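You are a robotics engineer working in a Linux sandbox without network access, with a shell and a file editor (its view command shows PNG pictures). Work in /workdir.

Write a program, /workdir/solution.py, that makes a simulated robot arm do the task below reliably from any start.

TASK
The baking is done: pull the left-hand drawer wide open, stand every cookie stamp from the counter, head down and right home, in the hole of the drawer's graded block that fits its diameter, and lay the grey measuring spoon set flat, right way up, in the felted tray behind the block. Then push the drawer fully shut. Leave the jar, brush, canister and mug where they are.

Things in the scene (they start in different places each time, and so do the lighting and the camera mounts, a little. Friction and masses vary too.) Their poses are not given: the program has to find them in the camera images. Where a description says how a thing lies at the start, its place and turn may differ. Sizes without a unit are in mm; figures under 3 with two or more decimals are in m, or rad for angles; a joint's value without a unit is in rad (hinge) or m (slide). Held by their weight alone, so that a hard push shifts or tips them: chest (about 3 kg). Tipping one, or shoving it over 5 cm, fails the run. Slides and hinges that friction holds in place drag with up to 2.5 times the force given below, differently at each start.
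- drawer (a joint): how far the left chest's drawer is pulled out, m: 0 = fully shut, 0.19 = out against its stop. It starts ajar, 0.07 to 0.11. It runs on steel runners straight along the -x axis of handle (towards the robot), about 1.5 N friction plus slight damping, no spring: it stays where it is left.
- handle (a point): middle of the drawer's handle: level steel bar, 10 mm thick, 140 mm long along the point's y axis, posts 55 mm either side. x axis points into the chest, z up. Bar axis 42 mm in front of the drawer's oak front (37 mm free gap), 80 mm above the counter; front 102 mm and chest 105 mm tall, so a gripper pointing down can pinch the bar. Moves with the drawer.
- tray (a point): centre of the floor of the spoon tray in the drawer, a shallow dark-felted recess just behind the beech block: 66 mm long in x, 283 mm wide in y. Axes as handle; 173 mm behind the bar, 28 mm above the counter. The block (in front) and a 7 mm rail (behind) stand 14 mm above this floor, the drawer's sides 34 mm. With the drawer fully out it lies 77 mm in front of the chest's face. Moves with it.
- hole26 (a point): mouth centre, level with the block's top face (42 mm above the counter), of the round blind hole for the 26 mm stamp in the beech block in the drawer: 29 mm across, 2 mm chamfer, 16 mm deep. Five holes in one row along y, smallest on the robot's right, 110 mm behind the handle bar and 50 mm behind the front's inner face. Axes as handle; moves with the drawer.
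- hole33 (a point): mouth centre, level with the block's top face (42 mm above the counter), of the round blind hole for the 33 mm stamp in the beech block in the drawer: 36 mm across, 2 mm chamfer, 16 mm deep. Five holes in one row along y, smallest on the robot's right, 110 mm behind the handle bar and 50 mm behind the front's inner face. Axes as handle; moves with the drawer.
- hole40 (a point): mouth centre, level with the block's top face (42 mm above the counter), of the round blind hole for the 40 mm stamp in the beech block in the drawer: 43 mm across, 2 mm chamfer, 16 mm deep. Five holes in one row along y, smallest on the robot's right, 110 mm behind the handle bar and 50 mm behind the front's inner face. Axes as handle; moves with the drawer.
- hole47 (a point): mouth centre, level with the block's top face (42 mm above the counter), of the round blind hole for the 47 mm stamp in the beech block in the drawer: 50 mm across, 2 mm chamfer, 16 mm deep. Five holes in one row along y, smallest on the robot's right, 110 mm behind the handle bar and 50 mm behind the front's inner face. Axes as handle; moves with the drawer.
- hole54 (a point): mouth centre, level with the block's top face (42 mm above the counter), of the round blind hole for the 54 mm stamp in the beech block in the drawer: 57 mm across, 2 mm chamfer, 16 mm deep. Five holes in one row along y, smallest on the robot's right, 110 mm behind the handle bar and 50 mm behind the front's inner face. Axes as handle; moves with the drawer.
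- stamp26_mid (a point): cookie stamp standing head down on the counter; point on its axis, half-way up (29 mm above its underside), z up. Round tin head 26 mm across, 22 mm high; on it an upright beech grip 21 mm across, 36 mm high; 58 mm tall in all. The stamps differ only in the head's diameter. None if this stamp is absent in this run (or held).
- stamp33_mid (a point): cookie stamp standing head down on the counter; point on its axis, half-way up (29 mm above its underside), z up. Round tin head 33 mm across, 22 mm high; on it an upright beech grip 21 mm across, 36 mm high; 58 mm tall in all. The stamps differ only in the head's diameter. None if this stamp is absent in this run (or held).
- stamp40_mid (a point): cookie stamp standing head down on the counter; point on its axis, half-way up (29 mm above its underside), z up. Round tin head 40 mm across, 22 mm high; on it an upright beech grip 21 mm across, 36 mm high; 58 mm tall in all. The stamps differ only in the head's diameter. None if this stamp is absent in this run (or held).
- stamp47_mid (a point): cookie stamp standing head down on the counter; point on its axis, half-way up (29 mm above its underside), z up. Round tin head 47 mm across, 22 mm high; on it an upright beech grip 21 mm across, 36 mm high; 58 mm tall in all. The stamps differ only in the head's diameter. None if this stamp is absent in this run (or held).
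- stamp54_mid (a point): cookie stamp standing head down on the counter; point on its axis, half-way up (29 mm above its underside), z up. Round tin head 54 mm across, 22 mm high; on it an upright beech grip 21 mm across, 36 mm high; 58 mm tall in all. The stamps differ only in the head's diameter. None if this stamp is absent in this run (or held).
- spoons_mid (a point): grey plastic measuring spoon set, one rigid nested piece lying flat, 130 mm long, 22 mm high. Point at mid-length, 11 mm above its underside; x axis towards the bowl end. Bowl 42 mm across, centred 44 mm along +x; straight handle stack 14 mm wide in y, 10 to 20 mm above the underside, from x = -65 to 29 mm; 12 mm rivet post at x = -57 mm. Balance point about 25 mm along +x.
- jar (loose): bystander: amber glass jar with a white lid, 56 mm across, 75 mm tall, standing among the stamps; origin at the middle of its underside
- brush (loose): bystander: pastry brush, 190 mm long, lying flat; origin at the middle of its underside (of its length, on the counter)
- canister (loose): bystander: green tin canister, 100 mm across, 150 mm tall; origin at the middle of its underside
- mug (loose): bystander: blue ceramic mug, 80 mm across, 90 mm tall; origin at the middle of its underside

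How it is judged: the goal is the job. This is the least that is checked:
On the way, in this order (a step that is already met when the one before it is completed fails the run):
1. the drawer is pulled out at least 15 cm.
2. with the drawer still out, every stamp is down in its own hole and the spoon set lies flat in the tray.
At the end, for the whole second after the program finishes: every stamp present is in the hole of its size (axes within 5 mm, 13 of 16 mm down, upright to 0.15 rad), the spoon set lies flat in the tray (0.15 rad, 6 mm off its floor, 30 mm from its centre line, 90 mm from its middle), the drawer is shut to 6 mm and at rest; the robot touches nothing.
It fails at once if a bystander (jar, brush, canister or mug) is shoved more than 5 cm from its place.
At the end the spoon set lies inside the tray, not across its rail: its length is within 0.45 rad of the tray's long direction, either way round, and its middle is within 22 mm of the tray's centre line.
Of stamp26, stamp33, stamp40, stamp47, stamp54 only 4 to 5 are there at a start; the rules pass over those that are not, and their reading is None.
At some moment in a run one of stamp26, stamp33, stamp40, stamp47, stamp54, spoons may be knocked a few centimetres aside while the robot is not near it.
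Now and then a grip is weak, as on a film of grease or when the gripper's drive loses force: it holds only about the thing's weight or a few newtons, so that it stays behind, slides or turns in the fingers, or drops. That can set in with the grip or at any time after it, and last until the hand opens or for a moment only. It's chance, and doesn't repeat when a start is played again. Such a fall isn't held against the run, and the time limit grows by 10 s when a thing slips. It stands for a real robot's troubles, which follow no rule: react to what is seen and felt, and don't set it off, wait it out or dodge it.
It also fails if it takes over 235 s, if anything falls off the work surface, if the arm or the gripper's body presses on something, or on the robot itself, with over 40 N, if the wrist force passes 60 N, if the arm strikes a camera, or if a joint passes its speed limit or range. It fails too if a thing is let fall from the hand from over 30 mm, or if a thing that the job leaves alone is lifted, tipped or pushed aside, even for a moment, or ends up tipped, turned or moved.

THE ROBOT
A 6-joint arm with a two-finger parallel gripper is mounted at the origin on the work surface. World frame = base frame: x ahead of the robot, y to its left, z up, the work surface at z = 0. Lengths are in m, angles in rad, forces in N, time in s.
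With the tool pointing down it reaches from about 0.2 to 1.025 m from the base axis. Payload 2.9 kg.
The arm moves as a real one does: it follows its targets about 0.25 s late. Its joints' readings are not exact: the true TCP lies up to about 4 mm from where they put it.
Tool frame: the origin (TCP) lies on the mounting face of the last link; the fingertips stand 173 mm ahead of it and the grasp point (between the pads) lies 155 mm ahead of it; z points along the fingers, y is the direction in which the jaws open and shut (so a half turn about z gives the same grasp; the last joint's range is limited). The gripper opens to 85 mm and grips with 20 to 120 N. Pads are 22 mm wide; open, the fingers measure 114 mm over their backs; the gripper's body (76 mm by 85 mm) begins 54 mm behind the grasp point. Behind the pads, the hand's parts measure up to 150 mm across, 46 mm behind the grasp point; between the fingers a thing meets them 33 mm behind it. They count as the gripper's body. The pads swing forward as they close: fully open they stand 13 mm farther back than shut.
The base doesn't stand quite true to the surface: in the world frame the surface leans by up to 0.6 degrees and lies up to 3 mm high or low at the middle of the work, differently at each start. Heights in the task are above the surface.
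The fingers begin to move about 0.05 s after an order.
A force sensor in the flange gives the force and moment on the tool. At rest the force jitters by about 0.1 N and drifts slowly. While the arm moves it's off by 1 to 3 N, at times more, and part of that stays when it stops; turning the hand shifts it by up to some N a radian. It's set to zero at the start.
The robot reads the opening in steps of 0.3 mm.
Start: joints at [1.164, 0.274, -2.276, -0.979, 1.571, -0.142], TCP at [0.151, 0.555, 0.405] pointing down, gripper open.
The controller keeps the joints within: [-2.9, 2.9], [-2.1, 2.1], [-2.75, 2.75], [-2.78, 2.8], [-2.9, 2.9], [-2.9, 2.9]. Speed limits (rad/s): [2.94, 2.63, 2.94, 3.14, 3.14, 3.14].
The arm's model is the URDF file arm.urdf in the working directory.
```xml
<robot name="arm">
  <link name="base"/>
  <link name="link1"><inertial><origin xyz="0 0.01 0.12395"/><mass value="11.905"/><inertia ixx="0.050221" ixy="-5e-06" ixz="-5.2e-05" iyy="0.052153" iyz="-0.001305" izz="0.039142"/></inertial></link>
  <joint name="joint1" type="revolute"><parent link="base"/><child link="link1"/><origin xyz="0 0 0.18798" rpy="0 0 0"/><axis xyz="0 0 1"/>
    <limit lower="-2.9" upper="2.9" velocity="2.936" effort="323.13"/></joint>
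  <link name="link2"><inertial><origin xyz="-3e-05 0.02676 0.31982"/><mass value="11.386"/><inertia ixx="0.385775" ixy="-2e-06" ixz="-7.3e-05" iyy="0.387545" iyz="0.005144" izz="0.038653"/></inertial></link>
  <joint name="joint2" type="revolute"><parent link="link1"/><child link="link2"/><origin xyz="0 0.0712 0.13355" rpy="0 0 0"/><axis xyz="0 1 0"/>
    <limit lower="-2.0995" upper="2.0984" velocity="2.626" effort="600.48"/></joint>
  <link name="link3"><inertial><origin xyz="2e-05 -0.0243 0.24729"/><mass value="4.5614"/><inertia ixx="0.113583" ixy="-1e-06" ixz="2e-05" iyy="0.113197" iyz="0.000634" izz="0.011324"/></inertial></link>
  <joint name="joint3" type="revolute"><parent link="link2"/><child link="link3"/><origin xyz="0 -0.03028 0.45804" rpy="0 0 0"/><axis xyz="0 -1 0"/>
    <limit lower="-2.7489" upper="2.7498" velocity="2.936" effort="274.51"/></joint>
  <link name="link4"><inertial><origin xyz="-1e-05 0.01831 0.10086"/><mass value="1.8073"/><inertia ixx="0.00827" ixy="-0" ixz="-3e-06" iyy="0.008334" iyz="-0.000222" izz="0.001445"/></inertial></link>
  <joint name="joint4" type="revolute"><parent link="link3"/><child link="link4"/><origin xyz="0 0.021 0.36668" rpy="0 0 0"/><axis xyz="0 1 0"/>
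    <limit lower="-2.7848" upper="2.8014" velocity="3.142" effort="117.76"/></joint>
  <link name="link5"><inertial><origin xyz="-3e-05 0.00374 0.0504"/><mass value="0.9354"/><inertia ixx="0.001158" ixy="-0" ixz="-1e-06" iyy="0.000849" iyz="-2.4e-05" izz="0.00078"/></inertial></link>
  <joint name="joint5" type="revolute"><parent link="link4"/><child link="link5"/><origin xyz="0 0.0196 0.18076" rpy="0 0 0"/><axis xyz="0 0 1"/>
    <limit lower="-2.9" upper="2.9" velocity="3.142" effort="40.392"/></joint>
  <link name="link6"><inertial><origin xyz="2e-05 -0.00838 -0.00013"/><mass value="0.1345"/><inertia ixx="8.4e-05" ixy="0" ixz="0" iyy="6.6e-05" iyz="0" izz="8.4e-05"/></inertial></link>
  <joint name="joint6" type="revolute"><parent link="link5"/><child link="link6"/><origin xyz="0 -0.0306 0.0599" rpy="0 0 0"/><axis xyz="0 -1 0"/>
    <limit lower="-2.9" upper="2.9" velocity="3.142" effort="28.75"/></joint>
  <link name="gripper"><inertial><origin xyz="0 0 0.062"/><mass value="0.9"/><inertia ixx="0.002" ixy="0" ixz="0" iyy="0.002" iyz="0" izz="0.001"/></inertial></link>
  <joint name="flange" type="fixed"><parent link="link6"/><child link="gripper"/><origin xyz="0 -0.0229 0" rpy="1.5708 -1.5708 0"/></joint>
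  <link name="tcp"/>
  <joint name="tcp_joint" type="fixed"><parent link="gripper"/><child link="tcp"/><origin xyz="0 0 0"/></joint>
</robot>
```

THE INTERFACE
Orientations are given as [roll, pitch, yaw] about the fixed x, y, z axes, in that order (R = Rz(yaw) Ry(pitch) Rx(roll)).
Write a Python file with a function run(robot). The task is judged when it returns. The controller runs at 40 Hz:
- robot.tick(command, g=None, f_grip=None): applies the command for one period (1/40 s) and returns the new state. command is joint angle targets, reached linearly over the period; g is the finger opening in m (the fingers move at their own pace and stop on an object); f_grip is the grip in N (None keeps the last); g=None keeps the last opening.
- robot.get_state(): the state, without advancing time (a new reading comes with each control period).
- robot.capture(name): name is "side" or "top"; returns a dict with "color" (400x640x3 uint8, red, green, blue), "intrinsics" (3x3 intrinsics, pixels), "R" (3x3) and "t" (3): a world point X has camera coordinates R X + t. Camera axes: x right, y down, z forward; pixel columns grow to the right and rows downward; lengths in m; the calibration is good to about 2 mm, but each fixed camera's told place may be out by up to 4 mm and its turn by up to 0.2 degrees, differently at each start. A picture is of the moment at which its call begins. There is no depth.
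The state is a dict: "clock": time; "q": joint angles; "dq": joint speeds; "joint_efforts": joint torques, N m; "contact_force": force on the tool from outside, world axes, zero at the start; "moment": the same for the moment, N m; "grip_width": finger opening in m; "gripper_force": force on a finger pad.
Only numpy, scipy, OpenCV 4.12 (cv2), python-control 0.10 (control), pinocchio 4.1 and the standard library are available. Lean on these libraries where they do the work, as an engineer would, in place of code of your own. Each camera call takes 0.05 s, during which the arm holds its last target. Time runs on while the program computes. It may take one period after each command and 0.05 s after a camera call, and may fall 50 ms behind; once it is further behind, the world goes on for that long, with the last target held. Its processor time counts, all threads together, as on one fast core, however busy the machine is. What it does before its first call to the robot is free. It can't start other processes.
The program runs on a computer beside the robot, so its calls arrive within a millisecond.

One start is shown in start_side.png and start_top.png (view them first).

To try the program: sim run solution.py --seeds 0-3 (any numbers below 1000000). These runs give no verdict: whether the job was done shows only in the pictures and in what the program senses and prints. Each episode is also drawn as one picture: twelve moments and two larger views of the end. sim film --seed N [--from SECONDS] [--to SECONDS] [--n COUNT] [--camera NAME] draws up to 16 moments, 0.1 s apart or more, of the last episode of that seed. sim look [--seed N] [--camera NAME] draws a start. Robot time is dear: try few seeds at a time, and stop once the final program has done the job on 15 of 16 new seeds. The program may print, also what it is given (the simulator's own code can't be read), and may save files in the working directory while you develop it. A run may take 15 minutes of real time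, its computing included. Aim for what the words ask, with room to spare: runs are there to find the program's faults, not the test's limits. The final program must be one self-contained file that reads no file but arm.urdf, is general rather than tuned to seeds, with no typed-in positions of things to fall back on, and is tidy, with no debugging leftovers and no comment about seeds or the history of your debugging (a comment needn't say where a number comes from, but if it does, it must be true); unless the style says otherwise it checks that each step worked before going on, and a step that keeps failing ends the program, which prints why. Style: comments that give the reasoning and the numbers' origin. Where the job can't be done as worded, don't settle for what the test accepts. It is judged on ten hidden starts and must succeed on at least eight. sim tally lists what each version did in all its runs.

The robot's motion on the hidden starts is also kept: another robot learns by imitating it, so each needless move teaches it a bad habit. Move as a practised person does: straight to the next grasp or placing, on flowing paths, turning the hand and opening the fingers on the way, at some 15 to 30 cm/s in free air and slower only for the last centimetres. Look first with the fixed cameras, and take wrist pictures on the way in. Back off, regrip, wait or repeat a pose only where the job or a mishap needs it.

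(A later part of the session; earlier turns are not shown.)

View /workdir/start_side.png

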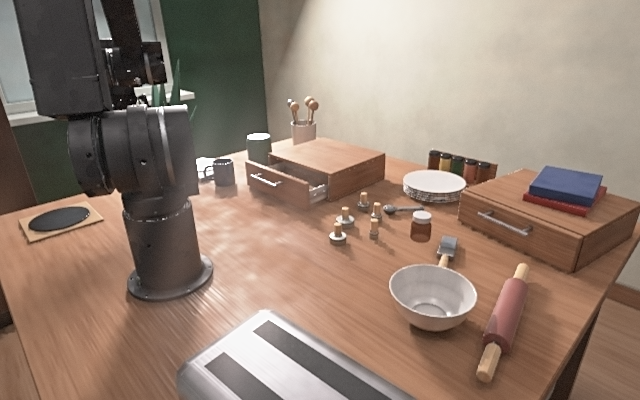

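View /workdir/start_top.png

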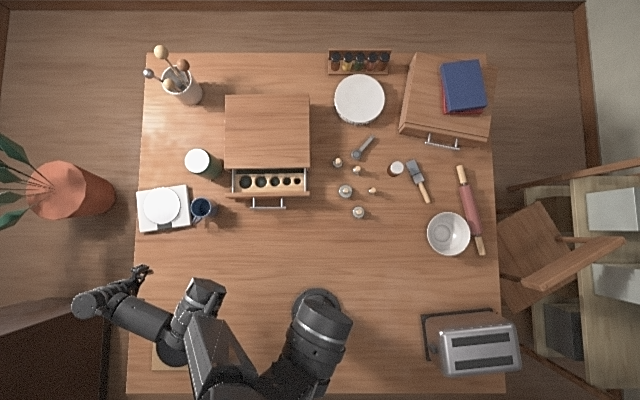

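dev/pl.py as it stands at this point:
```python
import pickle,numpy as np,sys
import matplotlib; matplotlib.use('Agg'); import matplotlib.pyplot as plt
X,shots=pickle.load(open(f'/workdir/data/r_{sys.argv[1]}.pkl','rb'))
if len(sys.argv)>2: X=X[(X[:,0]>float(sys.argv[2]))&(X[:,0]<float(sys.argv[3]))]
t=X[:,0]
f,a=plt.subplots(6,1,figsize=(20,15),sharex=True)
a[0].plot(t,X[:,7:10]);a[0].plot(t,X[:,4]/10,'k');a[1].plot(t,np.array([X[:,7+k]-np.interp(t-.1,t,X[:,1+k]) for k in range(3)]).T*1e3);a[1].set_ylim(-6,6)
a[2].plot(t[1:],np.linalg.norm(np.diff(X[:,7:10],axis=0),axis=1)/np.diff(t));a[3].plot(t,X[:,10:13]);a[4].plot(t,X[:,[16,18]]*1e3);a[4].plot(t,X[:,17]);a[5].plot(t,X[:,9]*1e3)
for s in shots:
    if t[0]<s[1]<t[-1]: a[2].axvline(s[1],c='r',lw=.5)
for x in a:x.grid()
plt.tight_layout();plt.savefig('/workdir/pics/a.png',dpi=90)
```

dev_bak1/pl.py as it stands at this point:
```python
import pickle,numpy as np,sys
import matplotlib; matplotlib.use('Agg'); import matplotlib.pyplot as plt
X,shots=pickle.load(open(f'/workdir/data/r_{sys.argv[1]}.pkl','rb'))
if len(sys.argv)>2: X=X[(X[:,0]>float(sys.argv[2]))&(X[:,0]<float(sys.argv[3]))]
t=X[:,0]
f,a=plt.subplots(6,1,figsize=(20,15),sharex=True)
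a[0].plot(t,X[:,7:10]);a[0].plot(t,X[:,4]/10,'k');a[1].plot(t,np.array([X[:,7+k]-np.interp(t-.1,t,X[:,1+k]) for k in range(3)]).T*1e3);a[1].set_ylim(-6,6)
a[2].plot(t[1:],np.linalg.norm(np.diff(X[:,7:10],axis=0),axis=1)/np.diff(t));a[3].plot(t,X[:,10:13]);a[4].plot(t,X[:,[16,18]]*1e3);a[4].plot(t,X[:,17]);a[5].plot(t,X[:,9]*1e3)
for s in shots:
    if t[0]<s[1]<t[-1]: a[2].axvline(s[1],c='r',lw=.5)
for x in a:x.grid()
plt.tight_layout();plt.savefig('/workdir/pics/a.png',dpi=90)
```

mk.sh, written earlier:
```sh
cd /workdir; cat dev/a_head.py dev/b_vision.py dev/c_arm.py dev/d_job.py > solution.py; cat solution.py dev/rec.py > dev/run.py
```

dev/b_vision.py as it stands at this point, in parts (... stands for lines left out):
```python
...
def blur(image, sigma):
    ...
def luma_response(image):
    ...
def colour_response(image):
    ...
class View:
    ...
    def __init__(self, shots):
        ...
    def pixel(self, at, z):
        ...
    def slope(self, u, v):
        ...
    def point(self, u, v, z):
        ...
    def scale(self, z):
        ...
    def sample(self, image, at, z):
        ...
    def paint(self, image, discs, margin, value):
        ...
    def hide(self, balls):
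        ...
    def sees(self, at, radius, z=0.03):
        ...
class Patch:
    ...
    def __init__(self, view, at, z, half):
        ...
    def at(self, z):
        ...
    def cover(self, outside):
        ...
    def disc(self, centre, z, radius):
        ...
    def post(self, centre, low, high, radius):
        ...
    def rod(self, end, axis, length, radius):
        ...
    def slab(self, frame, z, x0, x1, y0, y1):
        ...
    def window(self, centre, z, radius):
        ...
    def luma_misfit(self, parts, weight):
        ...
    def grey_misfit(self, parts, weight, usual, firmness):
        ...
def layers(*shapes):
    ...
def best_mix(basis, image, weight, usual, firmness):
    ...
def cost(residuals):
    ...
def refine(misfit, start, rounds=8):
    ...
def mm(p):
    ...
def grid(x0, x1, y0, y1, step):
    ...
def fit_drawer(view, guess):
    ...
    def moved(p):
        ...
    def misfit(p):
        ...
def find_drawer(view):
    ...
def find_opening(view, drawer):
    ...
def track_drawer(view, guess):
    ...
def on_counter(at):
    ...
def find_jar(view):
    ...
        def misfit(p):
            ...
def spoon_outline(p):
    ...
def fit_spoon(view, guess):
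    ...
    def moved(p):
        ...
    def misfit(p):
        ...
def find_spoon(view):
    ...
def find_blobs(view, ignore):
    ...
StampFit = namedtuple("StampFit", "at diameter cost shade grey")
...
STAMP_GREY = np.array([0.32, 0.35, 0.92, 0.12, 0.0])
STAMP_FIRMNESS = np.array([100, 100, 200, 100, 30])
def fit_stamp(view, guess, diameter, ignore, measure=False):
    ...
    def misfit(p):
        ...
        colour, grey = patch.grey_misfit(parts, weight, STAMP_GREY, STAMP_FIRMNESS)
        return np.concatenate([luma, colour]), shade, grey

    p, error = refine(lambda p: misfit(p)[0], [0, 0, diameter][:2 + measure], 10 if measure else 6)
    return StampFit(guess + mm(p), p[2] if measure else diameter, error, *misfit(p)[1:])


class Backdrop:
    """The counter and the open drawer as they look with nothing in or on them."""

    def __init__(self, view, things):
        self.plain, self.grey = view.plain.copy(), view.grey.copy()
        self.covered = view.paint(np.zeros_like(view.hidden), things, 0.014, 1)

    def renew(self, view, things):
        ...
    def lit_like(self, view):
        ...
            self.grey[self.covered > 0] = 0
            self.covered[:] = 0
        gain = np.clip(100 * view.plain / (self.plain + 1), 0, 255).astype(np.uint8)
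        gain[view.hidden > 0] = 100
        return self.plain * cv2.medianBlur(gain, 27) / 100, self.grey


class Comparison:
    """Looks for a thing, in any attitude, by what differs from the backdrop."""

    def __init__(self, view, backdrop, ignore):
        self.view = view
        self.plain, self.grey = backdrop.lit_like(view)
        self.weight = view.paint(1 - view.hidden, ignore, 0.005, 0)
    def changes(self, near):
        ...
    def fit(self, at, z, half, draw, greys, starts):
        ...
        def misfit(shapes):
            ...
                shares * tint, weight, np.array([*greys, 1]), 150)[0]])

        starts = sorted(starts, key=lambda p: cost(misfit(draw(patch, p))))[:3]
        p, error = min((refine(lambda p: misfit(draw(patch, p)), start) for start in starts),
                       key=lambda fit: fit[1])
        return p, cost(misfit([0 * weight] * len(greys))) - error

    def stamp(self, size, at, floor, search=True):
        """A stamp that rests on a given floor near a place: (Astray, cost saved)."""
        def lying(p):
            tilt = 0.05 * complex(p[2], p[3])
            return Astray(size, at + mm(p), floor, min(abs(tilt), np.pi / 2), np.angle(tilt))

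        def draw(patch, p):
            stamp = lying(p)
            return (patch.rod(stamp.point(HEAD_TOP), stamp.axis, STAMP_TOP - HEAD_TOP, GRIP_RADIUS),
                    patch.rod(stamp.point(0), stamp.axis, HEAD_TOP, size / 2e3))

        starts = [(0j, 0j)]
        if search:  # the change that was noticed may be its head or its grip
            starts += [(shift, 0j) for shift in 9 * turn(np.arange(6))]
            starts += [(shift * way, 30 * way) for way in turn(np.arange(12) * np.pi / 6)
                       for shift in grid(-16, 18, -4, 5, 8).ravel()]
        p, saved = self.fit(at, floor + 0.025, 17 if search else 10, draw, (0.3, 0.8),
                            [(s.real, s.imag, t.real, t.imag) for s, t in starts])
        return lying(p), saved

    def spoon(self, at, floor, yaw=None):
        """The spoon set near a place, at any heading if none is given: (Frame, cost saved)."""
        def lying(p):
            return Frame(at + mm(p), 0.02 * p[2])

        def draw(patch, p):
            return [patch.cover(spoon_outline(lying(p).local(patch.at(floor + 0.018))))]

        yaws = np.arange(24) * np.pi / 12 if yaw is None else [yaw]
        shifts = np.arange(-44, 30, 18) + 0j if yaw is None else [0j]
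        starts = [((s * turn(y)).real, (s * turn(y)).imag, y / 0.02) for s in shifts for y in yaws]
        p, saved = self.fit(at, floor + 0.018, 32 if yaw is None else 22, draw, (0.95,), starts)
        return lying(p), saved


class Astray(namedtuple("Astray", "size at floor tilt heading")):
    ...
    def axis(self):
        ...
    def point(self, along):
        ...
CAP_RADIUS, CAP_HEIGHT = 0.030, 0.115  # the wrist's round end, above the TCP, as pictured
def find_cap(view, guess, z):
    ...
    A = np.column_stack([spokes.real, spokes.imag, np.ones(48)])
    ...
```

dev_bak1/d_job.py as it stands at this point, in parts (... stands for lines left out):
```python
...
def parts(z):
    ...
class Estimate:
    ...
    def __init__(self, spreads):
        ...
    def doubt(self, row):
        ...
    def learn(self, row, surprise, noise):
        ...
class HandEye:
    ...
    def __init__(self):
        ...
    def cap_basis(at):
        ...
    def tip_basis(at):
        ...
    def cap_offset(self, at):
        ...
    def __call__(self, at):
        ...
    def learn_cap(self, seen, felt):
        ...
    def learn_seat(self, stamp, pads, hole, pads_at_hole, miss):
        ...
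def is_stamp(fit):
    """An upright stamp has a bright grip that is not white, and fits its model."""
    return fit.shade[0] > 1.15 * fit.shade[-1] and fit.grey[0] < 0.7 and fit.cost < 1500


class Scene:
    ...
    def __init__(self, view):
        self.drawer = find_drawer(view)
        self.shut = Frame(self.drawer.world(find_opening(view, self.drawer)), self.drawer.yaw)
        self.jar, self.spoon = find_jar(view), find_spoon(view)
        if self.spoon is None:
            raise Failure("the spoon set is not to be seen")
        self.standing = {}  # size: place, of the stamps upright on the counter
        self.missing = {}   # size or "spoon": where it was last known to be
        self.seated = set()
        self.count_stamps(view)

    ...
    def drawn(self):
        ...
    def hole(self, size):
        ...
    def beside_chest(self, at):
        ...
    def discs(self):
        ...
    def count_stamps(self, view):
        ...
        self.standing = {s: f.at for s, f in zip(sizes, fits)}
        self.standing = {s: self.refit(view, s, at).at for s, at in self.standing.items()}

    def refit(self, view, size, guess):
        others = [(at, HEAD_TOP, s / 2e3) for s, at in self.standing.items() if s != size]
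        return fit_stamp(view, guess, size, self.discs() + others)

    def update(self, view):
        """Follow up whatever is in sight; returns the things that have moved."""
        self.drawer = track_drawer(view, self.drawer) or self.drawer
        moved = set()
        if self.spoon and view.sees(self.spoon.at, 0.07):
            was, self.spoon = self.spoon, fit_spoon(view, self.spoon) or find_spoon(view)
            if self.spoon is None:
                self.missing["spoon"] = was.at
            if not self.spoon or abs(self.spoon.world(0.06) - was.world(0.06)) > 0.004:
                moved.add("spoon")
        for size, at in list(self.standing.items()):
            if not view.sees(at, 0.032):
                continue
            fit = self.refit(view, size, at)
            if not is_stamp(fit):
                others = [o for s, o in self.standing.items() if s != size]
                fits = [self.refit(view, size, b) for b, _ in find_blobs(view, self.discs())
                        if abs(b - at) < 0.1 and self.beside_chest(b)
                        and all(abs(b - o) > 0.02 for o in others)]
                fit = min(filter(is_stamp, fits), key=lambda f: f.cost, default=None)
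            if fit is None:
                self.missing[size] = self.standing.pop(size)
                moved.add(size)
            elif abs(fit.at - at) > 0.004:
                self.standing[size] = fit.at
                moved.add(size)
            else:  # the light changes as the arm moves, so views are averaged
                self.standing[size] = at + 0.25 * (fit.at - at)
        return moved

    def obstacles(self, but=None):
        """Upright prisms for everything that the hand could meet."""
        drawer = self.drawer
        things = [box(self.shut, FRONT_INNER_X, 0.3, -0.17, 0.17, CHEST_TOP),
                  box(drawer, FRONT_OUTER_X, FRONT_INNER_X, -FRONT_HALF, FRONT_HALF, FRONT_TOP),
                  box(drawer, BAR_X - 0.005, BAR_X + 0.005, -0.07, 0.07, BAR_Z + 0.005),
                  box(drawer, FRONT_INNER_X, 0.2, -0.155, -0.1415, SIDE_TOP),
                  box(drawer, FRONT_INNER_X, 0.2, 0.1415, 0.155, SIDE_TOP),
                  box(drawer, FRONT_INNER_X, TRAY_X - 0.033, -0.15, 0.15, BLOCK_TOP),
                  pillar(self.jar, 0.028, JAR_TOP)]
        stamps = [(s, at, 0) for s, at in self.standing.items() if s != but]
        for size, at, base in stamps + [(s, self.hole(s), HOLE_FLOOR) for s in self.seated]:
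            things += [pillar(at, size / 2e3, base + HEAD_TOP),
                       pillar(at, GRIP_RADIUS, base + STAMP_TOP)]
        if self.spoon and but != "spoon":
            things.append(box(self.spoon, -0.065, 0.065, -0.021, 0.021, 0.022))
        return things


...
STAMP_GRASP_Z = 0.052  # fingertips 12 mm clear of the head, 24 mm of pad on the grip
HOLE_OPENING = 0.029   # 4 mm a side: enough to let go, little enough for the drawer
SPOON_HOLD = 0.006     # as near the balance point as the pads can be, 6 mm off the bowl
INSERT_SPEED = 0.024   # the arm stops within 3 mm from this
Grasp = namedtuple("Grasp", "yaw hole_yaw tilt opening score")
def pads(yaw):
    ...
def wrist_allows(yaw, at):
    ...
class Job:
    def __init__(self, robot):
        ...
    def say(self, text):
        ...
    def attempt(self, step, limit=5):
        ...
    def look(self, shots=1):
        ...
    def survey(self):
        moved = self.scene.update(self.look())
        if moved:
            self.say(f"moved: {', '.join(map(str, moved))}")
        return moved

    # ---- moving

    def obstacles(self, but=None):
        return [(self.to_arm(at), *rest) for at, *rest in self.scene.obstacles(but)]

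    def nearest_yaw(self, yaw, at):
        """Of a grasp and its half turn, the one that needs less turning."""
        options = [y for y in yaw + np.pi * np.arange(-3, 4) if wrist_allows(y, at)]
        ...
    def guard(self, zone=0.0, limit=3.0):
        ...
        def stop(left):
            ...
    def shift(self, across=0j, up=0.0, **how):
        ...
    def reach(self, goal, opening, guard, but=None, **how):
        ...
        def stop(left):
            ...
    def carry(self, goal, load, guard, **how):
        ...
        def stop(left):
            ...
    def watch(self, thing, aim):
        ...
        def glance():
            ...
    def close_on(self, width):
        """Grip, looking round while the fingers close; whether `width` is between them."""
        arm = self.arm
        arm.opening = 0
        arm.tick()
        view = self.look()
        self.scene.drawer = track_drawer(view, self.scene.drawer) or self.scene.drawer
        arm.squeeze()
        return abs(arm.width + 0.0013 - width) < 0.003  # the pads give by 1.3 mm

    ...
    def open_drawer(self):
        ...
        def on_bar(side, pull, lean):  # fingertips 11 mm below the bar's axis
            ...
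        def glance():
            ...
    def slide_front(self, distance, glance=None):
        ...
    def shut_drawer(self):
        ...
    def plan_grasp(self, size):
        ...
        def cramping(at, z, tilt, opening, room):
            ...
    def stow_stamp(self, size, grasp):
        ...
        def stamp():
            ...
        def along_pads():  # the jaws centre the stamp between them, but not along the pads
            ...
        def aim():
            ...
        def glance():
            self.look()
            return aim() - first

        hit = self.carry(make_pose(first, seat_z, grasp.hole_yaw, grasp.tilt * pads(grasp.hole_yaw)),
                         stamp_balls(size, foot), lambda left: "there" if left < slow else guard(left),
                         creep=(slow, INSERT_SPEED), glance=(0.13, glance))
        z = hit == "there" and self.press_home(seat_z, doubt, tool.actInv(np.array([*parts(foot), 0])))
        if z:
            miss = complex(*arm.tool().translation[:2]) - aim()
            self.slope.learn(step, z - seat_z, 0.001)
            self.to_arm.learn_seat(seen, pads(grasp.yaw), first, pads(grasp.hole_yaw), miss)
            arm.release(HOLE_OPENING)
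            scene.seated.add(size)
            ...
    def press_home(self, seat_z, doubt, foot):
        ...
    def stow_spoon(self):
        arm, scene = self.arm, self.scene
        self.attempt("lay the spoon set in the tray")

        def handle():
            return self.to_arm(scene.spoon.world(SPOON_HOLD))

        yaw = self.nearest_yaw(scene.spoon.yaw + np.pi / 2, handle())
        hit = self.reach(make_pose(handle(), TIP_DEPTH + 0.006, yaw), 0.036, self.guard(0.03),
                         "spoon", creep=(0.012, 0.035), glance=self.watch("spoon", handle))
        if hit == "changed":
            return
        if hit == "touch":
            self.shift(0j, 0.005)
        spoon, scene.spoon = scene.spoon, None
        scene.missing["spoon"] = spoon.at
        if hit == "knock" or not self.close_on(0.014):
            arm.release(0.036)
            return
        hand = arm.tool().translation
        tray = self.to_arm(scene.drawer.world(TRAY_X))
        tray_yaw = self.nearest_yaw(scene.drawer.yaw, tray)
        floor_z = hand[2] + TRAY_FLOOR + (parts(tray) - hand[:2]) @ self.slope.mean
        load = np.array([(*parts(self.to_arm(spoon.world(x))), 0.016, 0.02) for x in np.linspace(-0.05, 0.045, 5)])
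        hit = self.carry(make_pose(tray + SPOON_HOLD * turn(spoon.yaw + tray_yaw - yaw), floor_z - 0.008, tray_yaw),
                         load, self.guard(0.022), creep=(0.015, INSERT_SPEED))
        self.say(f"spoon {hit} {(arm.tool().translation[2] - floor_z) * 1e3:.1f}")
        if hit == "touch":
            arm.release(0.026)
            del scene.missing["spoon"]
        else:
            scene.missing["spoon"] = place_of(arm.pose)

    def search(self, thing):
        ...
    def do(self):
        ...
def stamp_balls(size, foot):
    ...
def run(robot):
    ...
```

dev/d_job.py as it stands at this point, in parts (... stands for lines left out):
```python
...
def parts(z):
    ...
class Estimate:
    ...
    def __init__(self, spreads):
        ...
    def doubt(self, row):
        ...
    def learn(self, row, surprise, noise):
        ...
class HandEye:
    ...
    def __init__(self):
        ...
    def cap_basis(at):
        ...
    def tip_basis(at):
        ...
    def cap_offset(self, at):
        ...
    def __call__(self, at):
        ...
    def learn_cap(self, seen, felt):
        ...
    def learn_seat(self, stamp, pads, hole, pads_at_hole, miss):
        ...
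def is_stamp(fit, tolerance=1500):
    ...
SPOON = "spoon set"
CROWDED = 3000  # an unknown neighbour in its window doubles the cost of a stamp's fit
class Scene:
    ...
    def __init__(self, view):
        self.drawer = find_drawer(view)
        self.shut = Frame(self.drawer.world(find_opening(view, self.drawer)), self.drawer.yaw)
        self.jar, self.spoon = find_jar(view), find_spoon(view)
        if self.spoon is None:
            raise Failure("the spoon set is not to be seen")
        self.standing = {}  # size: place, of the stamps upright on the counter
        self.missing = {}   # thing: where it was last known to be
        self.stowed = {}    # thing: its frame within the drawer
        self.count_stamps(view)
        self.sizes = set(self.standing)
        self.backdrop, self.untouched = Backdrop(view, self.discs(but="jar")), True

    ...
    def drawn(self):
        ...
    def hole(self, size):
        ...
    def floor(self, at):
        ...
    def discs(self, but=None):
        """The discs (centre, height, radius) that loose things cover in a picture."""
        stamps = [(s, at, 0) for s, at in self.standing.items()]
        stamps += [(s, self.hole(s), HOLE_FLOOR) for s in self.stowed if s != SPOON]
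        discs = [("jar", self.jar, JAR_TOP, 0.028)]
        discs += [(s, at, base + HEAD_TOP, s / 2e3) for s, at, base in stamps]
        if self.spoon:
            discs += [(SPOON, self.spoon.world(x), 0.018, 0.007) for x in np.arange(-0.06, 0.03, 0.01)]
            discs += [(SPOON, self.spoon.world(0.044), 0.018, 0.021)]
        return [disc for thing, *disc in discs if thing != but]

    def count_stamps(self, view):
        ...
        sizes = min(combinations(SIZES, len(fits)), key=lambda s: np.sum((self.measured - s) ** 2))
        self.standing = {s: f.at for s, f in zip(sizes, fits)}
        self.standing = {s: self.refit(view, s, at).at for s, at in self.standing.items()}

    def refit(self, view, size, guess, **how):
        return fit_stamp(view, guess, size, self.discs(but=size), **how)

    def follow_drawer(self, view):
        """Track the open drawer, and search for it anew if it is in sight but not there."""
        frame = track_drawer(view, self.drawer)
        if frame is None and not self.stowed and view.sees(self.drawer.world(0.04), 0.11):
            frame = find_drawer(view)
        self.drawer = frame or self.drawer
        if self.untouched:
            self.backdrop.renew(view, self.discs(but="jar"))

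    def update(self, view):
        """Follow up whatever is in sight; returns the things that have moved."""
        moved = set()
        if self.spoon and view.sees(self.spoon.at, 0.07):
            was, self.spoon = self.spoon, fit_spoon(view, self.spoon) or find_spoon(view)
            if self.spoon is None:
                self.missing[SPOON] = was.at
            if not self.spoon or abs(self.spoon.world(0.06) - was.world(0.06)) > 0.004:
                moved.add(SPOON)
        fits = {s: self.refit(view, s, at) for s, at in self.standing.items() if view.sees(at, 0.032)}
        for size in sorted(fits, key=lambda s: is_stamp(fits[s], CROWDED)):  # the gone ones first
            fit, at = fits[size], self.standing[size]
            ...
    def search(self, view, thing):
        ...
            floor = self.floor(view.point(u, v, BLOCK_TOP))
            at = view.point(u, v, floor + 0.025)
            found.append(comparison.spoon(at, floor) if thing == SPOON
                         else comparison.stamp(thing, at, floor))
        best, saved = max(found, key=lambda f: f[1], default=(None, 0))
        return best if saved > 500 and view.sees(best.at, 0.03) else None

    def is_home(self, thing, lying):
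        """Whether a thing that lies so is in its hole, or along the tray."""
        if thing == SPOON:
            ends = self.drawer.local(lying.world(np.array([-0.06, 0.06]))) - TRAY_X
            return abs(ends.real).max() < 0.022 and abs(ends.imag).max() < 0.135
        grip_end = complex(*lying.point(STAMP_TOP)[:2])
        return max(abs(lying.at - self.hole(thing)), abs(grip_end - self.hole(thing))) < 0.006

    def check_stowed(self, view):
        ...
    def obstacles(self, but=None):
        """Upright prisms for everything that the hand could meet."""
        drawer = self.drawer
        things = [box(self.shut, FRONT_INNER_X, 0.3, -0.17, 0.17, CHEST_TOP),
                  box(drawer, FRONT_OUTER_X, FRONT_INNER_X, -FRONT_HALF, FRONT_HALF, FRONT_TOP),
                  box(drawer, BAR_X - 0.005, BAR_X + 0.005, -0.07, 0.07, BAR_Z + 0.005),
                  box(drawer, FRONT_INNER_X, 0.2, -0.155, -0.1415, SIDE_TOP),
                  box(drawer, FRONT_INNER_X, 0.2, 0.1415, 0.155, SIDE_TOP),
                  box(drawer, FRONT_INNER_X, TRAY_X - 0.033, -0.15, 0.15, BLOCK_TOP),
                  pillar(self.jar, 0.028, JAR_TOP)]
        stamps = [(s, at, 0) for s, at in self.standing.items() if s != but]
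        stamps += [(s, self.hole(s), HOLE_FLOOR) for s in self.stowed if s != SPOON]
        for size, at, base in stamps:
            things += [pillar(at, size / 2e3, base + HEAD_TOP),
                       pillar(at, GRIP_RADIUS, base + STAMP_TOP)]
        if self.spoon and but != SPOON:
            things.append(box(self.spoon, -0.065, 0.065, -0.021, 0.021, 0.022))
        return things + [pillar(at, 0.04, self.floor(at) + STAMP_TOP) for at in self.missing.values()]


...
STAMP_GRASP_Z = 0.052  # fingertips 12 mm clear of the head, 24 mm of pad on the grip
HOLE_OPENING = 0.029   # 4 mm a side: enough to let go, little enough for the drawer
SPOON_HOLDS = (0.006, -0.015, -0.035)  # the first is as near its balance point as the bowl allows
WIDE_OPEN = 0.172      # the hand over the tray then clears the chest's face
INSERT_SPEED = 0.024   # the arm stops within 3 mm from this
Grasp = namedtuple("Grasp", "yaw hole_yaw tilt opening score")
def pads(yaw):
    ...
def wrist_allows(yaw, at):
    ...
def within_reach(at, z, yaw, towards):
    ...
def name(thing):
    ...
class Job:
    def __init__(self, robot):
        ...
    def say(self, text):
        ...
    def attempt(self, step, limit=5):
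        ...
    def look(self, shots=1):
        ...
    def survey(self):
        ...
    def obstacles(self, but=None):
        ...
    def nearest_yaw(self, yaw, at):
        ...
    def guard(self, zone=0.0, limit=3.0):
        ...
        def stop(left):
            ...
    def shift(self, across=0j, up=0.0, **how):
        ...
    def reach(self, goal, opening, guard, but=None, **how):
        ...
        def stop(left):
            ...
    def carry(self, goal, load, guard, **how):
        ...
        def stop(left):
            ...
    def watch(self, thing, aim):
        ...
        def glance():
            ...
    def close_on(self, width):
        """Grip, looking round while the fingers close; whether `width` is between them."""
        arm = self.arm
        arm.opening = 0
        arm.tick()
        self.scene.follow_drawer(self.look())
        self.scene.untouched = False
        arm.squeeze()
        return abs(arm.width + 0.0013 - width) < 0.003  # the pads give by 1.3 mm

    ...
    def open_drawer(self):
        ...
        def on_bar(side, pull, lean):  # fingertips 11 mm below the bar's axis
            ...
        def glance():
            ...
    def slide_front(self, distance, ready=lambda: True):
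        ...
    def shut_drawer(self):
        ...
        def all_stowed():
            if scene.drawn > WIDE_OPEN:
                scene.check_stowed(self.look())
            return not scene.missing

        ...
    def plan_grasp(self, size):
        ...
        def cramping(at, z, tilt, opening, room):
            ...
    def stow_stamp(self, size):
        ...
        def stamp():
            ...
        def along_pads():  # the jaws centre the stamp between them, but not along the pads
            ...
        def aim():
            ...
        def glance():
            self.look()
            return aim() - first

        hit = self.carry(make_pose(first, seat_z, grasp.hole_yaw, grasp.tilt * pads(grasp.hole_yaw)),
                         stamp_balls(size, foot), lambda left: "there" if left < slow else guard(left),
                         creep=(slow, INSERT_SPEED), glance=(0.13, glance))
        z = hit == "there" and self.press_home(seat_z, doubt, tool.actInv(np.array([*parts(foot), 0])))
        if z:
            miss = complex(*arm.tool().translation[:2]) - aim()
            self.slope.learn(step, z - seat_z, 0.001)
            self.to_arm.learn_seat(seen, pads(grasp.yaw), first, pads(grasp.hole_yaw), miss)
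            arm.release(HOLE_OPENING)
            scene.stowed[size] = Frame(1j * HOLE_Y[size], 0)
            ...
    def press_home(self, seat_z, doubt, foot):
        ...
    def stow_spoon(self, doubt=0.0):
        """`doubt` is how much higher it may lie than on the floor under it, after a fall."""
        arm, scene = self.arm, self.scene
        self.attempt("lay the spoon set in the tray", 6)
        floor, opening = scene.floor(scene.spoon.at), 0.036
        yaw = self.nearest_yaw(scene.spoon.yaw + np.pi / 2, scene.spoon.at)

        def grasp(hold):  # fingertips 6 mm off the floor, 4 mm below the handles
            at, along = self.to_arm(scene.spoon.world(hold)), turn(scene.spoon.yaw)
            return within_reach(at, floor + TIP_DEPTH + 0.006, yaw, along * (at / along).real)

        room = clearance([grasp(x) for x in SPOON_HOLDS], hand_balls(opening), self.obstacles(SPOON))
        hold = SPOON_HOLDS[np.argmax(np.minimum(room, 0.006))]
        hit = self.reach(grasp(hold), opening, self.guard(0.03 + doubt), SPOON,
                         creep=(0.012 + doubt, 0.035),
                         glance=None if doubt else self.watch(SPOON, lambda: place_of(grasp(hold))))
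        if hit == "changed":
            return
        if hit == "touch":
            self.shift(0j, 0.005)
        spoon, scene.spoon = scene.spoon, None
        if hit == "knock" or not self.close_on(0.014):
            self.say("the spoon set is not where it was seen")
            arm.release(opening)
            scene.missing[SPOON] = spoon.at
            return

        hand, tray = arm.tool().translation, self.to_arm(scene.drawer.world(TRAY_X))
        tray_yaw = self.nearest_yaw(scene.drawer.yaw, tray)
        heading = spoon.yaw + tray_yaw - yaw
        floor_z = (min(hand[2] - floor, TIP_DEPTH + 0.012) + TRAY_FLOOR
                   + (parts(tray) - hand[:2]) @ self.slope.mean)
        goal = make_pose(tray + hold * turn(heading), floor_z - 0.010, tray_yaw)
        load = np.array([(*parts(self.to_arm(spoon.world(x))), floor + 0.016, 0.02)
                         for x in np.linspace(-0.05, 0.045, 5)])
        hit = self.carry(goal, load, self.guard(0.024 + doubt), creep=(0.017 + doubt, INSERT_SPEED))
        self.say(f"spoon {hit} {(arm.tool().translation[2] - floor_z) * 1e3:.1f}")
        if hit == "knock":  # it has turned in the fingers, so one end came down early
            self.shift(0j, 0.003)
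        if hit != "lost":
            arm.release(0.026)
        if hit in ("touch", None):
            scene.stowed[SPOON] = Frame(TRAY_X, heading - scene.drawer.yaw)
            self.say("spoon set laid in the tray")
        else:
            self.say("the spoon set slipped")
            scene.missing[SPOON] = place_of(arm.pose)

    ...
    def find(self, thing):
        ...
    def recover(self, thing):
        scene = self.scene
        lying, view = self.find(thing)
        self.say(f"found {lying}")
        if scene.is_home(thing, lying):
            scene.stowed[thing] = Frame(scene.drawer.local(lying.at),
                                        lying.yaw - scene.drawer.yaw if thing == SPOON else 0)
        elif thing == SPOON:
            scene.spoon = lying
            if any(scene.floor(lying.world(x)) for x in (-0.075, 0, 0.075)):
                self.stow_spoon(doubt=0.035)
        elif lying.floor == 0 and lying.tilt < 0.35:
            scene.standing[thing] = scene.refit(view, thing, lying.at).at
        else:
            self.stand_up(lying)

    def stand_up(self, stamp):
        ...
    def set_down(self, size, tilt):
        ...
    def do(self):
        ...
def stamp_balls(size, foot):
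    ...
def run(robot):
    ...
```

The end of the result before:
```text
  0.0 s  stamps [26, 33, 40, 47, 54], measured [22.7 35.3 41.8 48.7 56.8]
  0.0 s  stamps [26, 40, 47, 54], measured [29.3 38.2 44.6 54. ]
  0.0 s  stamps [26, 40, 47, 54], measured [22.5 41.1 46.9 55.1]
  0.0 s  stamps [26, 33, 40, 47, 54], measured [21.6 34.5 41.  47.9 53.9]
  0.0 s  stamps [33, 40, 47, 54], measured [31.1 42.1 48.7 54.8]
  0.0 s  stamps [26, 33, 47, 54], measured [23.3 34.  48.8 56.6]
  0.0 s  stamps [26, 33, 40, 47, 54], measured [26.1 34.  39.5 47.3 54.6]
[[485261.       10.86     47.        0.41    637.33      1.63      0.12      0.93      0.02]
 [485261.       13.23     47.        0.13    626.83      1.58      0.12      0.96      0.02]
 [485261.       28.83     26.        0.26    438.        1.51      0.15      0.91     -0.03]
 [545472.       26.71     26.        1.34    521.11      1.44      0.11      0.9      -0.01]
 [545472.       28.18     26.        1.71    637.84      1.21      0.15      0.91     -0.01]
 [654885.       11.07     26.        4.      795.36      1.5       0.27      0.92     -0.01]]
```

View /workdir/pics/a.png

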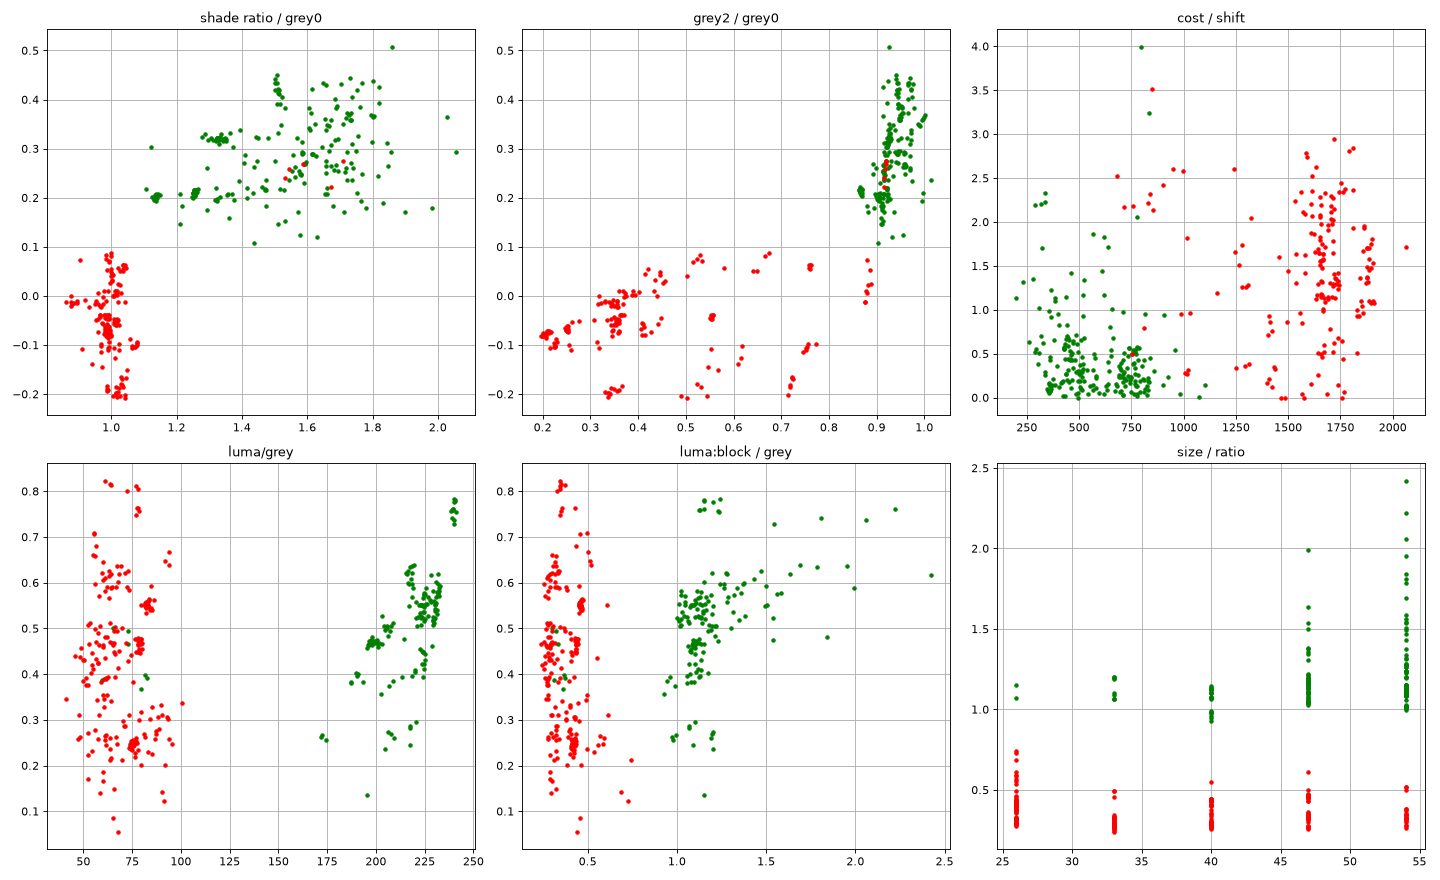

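```bash
cd /workdir && python3 - <<'EOF'
p='dev/b_vision.py'; s=open(p).read()
a=s.index("class Backdrop"); b=s.index("class Comparison")
s=s[:a]+'''def holds_stamp(view, drawer, size):
    """Whether a grip's end shows where that of a seated stamp would.

    In the pictures it is at least 0.9 times as bright as the block, a hole at most 0.75.
    """
    end = drawer.world(1j * HOLE_Y[size]) + 0.003 * turn(np.arange(6))
    block = view.sample(view.plain, drawer.world(0.026 + 1j * np.linspace(-0.13, 0.06, 12)), BLOCK_TOP)
    return view.sample(view.plain, end, HOLE_FLOOR + STAMP_TOP).mean() > 0.8 * np.median(block)


class Backdrop:
    """The counter with bare wood painted over the loose things, and the drawer as last seen."""

    def __init__(self, view, things):
        covered = view.paint(np.zeros_like(view.hidden), things, 0.014, 1)
        self.plain = cv2.inpaint(view.plain, covered, 2, cv2.INPAINT_NS)
        self.grey = view.grey * (1 - covered)

    def renew(self, view, drawer):
        corners = drawer.world(np.array([-0.14 - 0.18j, 0.16 - 0.18j, 0.16 + 0.3j, -0.14 + 0.3j]))
        area = cv2.fillConvexPoly(np.zeros_like(view.hidden), view.pixel(corners, BAR_Z).astype(int), 1)
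        for old, new in ((self.plain, view.plain), (self.grey, view.grey)):
            cv2.copyTo(new, area * (1 - view.hidden), old)

    def lit_like(self, view):
        """Brightness and greyness, with the arm's soft shadows where the view has them."""
        gain = np.clip(100 * view.plain / (self.plain + 1), 0, 255).astype(np.uint8)
        gain[view.hidden > 0] = 100
        return self.plain * cv2.medianBlur(gain, 27) / 100, self.grey


'''+s[b:]
s=s.replace("def stamp(self, size, at, floor, search=True):","def stamp(self, size, at, floor):")
a=s.index("        starts = [(0j, 0j)]"); b=s.index("        return lying(p), saved",a)
s=s[:a]+'''        # Upright, or lying with either its head or its grip at the change that was noticed.
        starts = [(shift, 0j) for shift in grid(-8, 9, -8, 9, 8).ravel()]
        starts += [(shift * way, 30 * way) for way in turn(np.arange(12) * np.pi / 6)
                   for shift in grid(-16, 18, -4, 5, 8).ravel()]
        p, saved = self.fit(at, floor + 0.025, 17, draw, (0.3, 0.8),
                            [(s.real, s.imag, t.real, t.imag) for s, t in starts])
'''+s[b:]
open(p,'w').write(s)

p='dev/d_job.py'; s=open(p).read()
s=s.replace('''    """An upright stamp has a bright grip that is not white, and fits its model."""
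    return fit.shade[0] > 1.15 * fit.shade[-1] and fit.grey[0] < 0.7 and fit.cost < tolerance
''','''    """An upright stamp fits its model, and its grip is paler than the wood but not white.

    In the pictures `paler` is over 0.3 for a stamp, even in shade, and under 0.15 for wood.
    """
    paler = fit.shade[0] / fit.shade[-1] - 1 + fit.grey[0]
    return paler > 0.22 and fit.shade[0] > fit.shade[-1] and fit.grey[0] < 0.7 and fit.cost < tolerance
''')
s=s.replace("self.stowed = {}    # thing: its frame within the drawer","self.seated = set()\n        self.laid = None    # the spoon set's frame within the drawer")
s=s.replace('''        self.backdrop, self.untouched = Backdrop(view, self.discs(but="jar")), True''','''        self.backdrop = Backdrop(view, self.discs(but="jar"))''')
s=s.replace("for s in self.stowed if s != SPOON]","for s in self.seated]")
s=s.replace("        self.scene.untouched = False\n","")
a=s.index("    def follow_drawer"); b=s.index("    def update")
s=s[:a]+'''    def follow_drawer(self, view):
        """Track the open drawer, and check that the stamps in it still look seated."""
        frame = track_drawer(view, self.drawer)
        if frame is None and not self.seated and view.sees(self.drawer.world(0.04), 0.11):
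            frame = find_drawer(view)  # it has not followed the hand
        if frame is None:
            return
        self.drawer = frame
        for size in list(self.seated):
            if view.sees(self.hole(size), 0.012, 0.084) and not holds_stamp(view, frame, size):
                self.seated.remove(size)
                self.missing[size] = self.hole(size)
        if not self.missing and not self.laid:
            self.backdrop.renew(view, frame)

'''+s[b:]
a=s.index("    def is_home"); b=s.index("    def obstacles",a)
s=s[:a]+'''    def in_tray(self, spoon):
        ends = self.drawer.local(spoon.world(np.array([-0.06, 0.06]))) - TRAY_X
        return abs(ends.real).max() < 0.022 and abs(ends.imag).max() < 0.135

    def check_spoon(self, view):
        """The spoon set counts as missing unless it is seen in the tray."""
        at = self.drawer.world(self.laid.at)
        spoon, saved = Comparison(view, self.backdrop, []).spoon(
            at, TRAY_FLOOR, self.drawer.yaw + self.laid.yaw)
        print("   check", np.round((spoon.at - at) * 1e3, 1), round(saved), round(spoon.yaw - self.drawer.yaw, 2))
        if saved < 300 or not self.in_tray(spoon):
            self.laid, self.missing[SPOON] = None, at

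'''+s[b:]
s=s.replace('''                scene.check_stowed(self.look())
''','''                view = self.look()
                scene.follow_drawer(view)
                scene.check_spoon(view)
''')
s=s.replace("scene.stowed[size] = Frame(1j * HOLE_Y[size], 0)","scene.seated.add(size)")
s=s.replace("scene.stowed[SPOON] = Frame(","scene.laid = Frame(")
s=s.replace('''        if scene.is_home(thing, lying):
            scene.stowed[thing] = Frame(scene.drawer.local(lying.at),
                                        lying.yaw - scene.drawer.yaw if thing == SPOON else 0)
        elif thing == SPOON:
            scene.spoon = lying
            if any(scene.floor(lying.world(x)) for x in (-0.075, 0, 0.075)):
                self.stow_spoon(doubt=0.035)
''','''        if thing == SPOON and scene.in_tray(lying):
            scene.laid = Frame(scene.drawer.local(lying.at), lying.yaw - scene.drawer.yaw)
        elif thing == SPOON:
            scene.spoon = lying
            self.stow_spoon(0.035 * any(scene.floor(lying.world(x)) for x in (-0.075, 0, 0.075)))
        elif (abs(lying.at - scene.hole(thing)) < 0.008 and lying.tilt < 0.2
              and holds_stamp(view, scene.drawer, thing)):
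            scene.seated.add(thing)
''')
s=s.replace('''            scene.standing[thing] = scene.refit(view, thing, lying.at).at
''','''            scene.standing[thing] = scene.refit(view, thing, lying.at).at
            if len(scene.missing) == 0:
                self.stow_stamp(thing)
''')
s=s.replace('''        spoon, scene.spoon = scene.spoon, None
        if hit == "knock" or not self.close_on(0.014):
''','''        held = hit != "knock" and self.close_on(0.014)
        spoon, scene.spoon = scene.spoon, None
        if not held:
''')
open(p,'w').write(s)
EOF
sh dev/mk.sh;  python3 dev/pl.py 851361 44 88
```

View /workdir/pics/a.png

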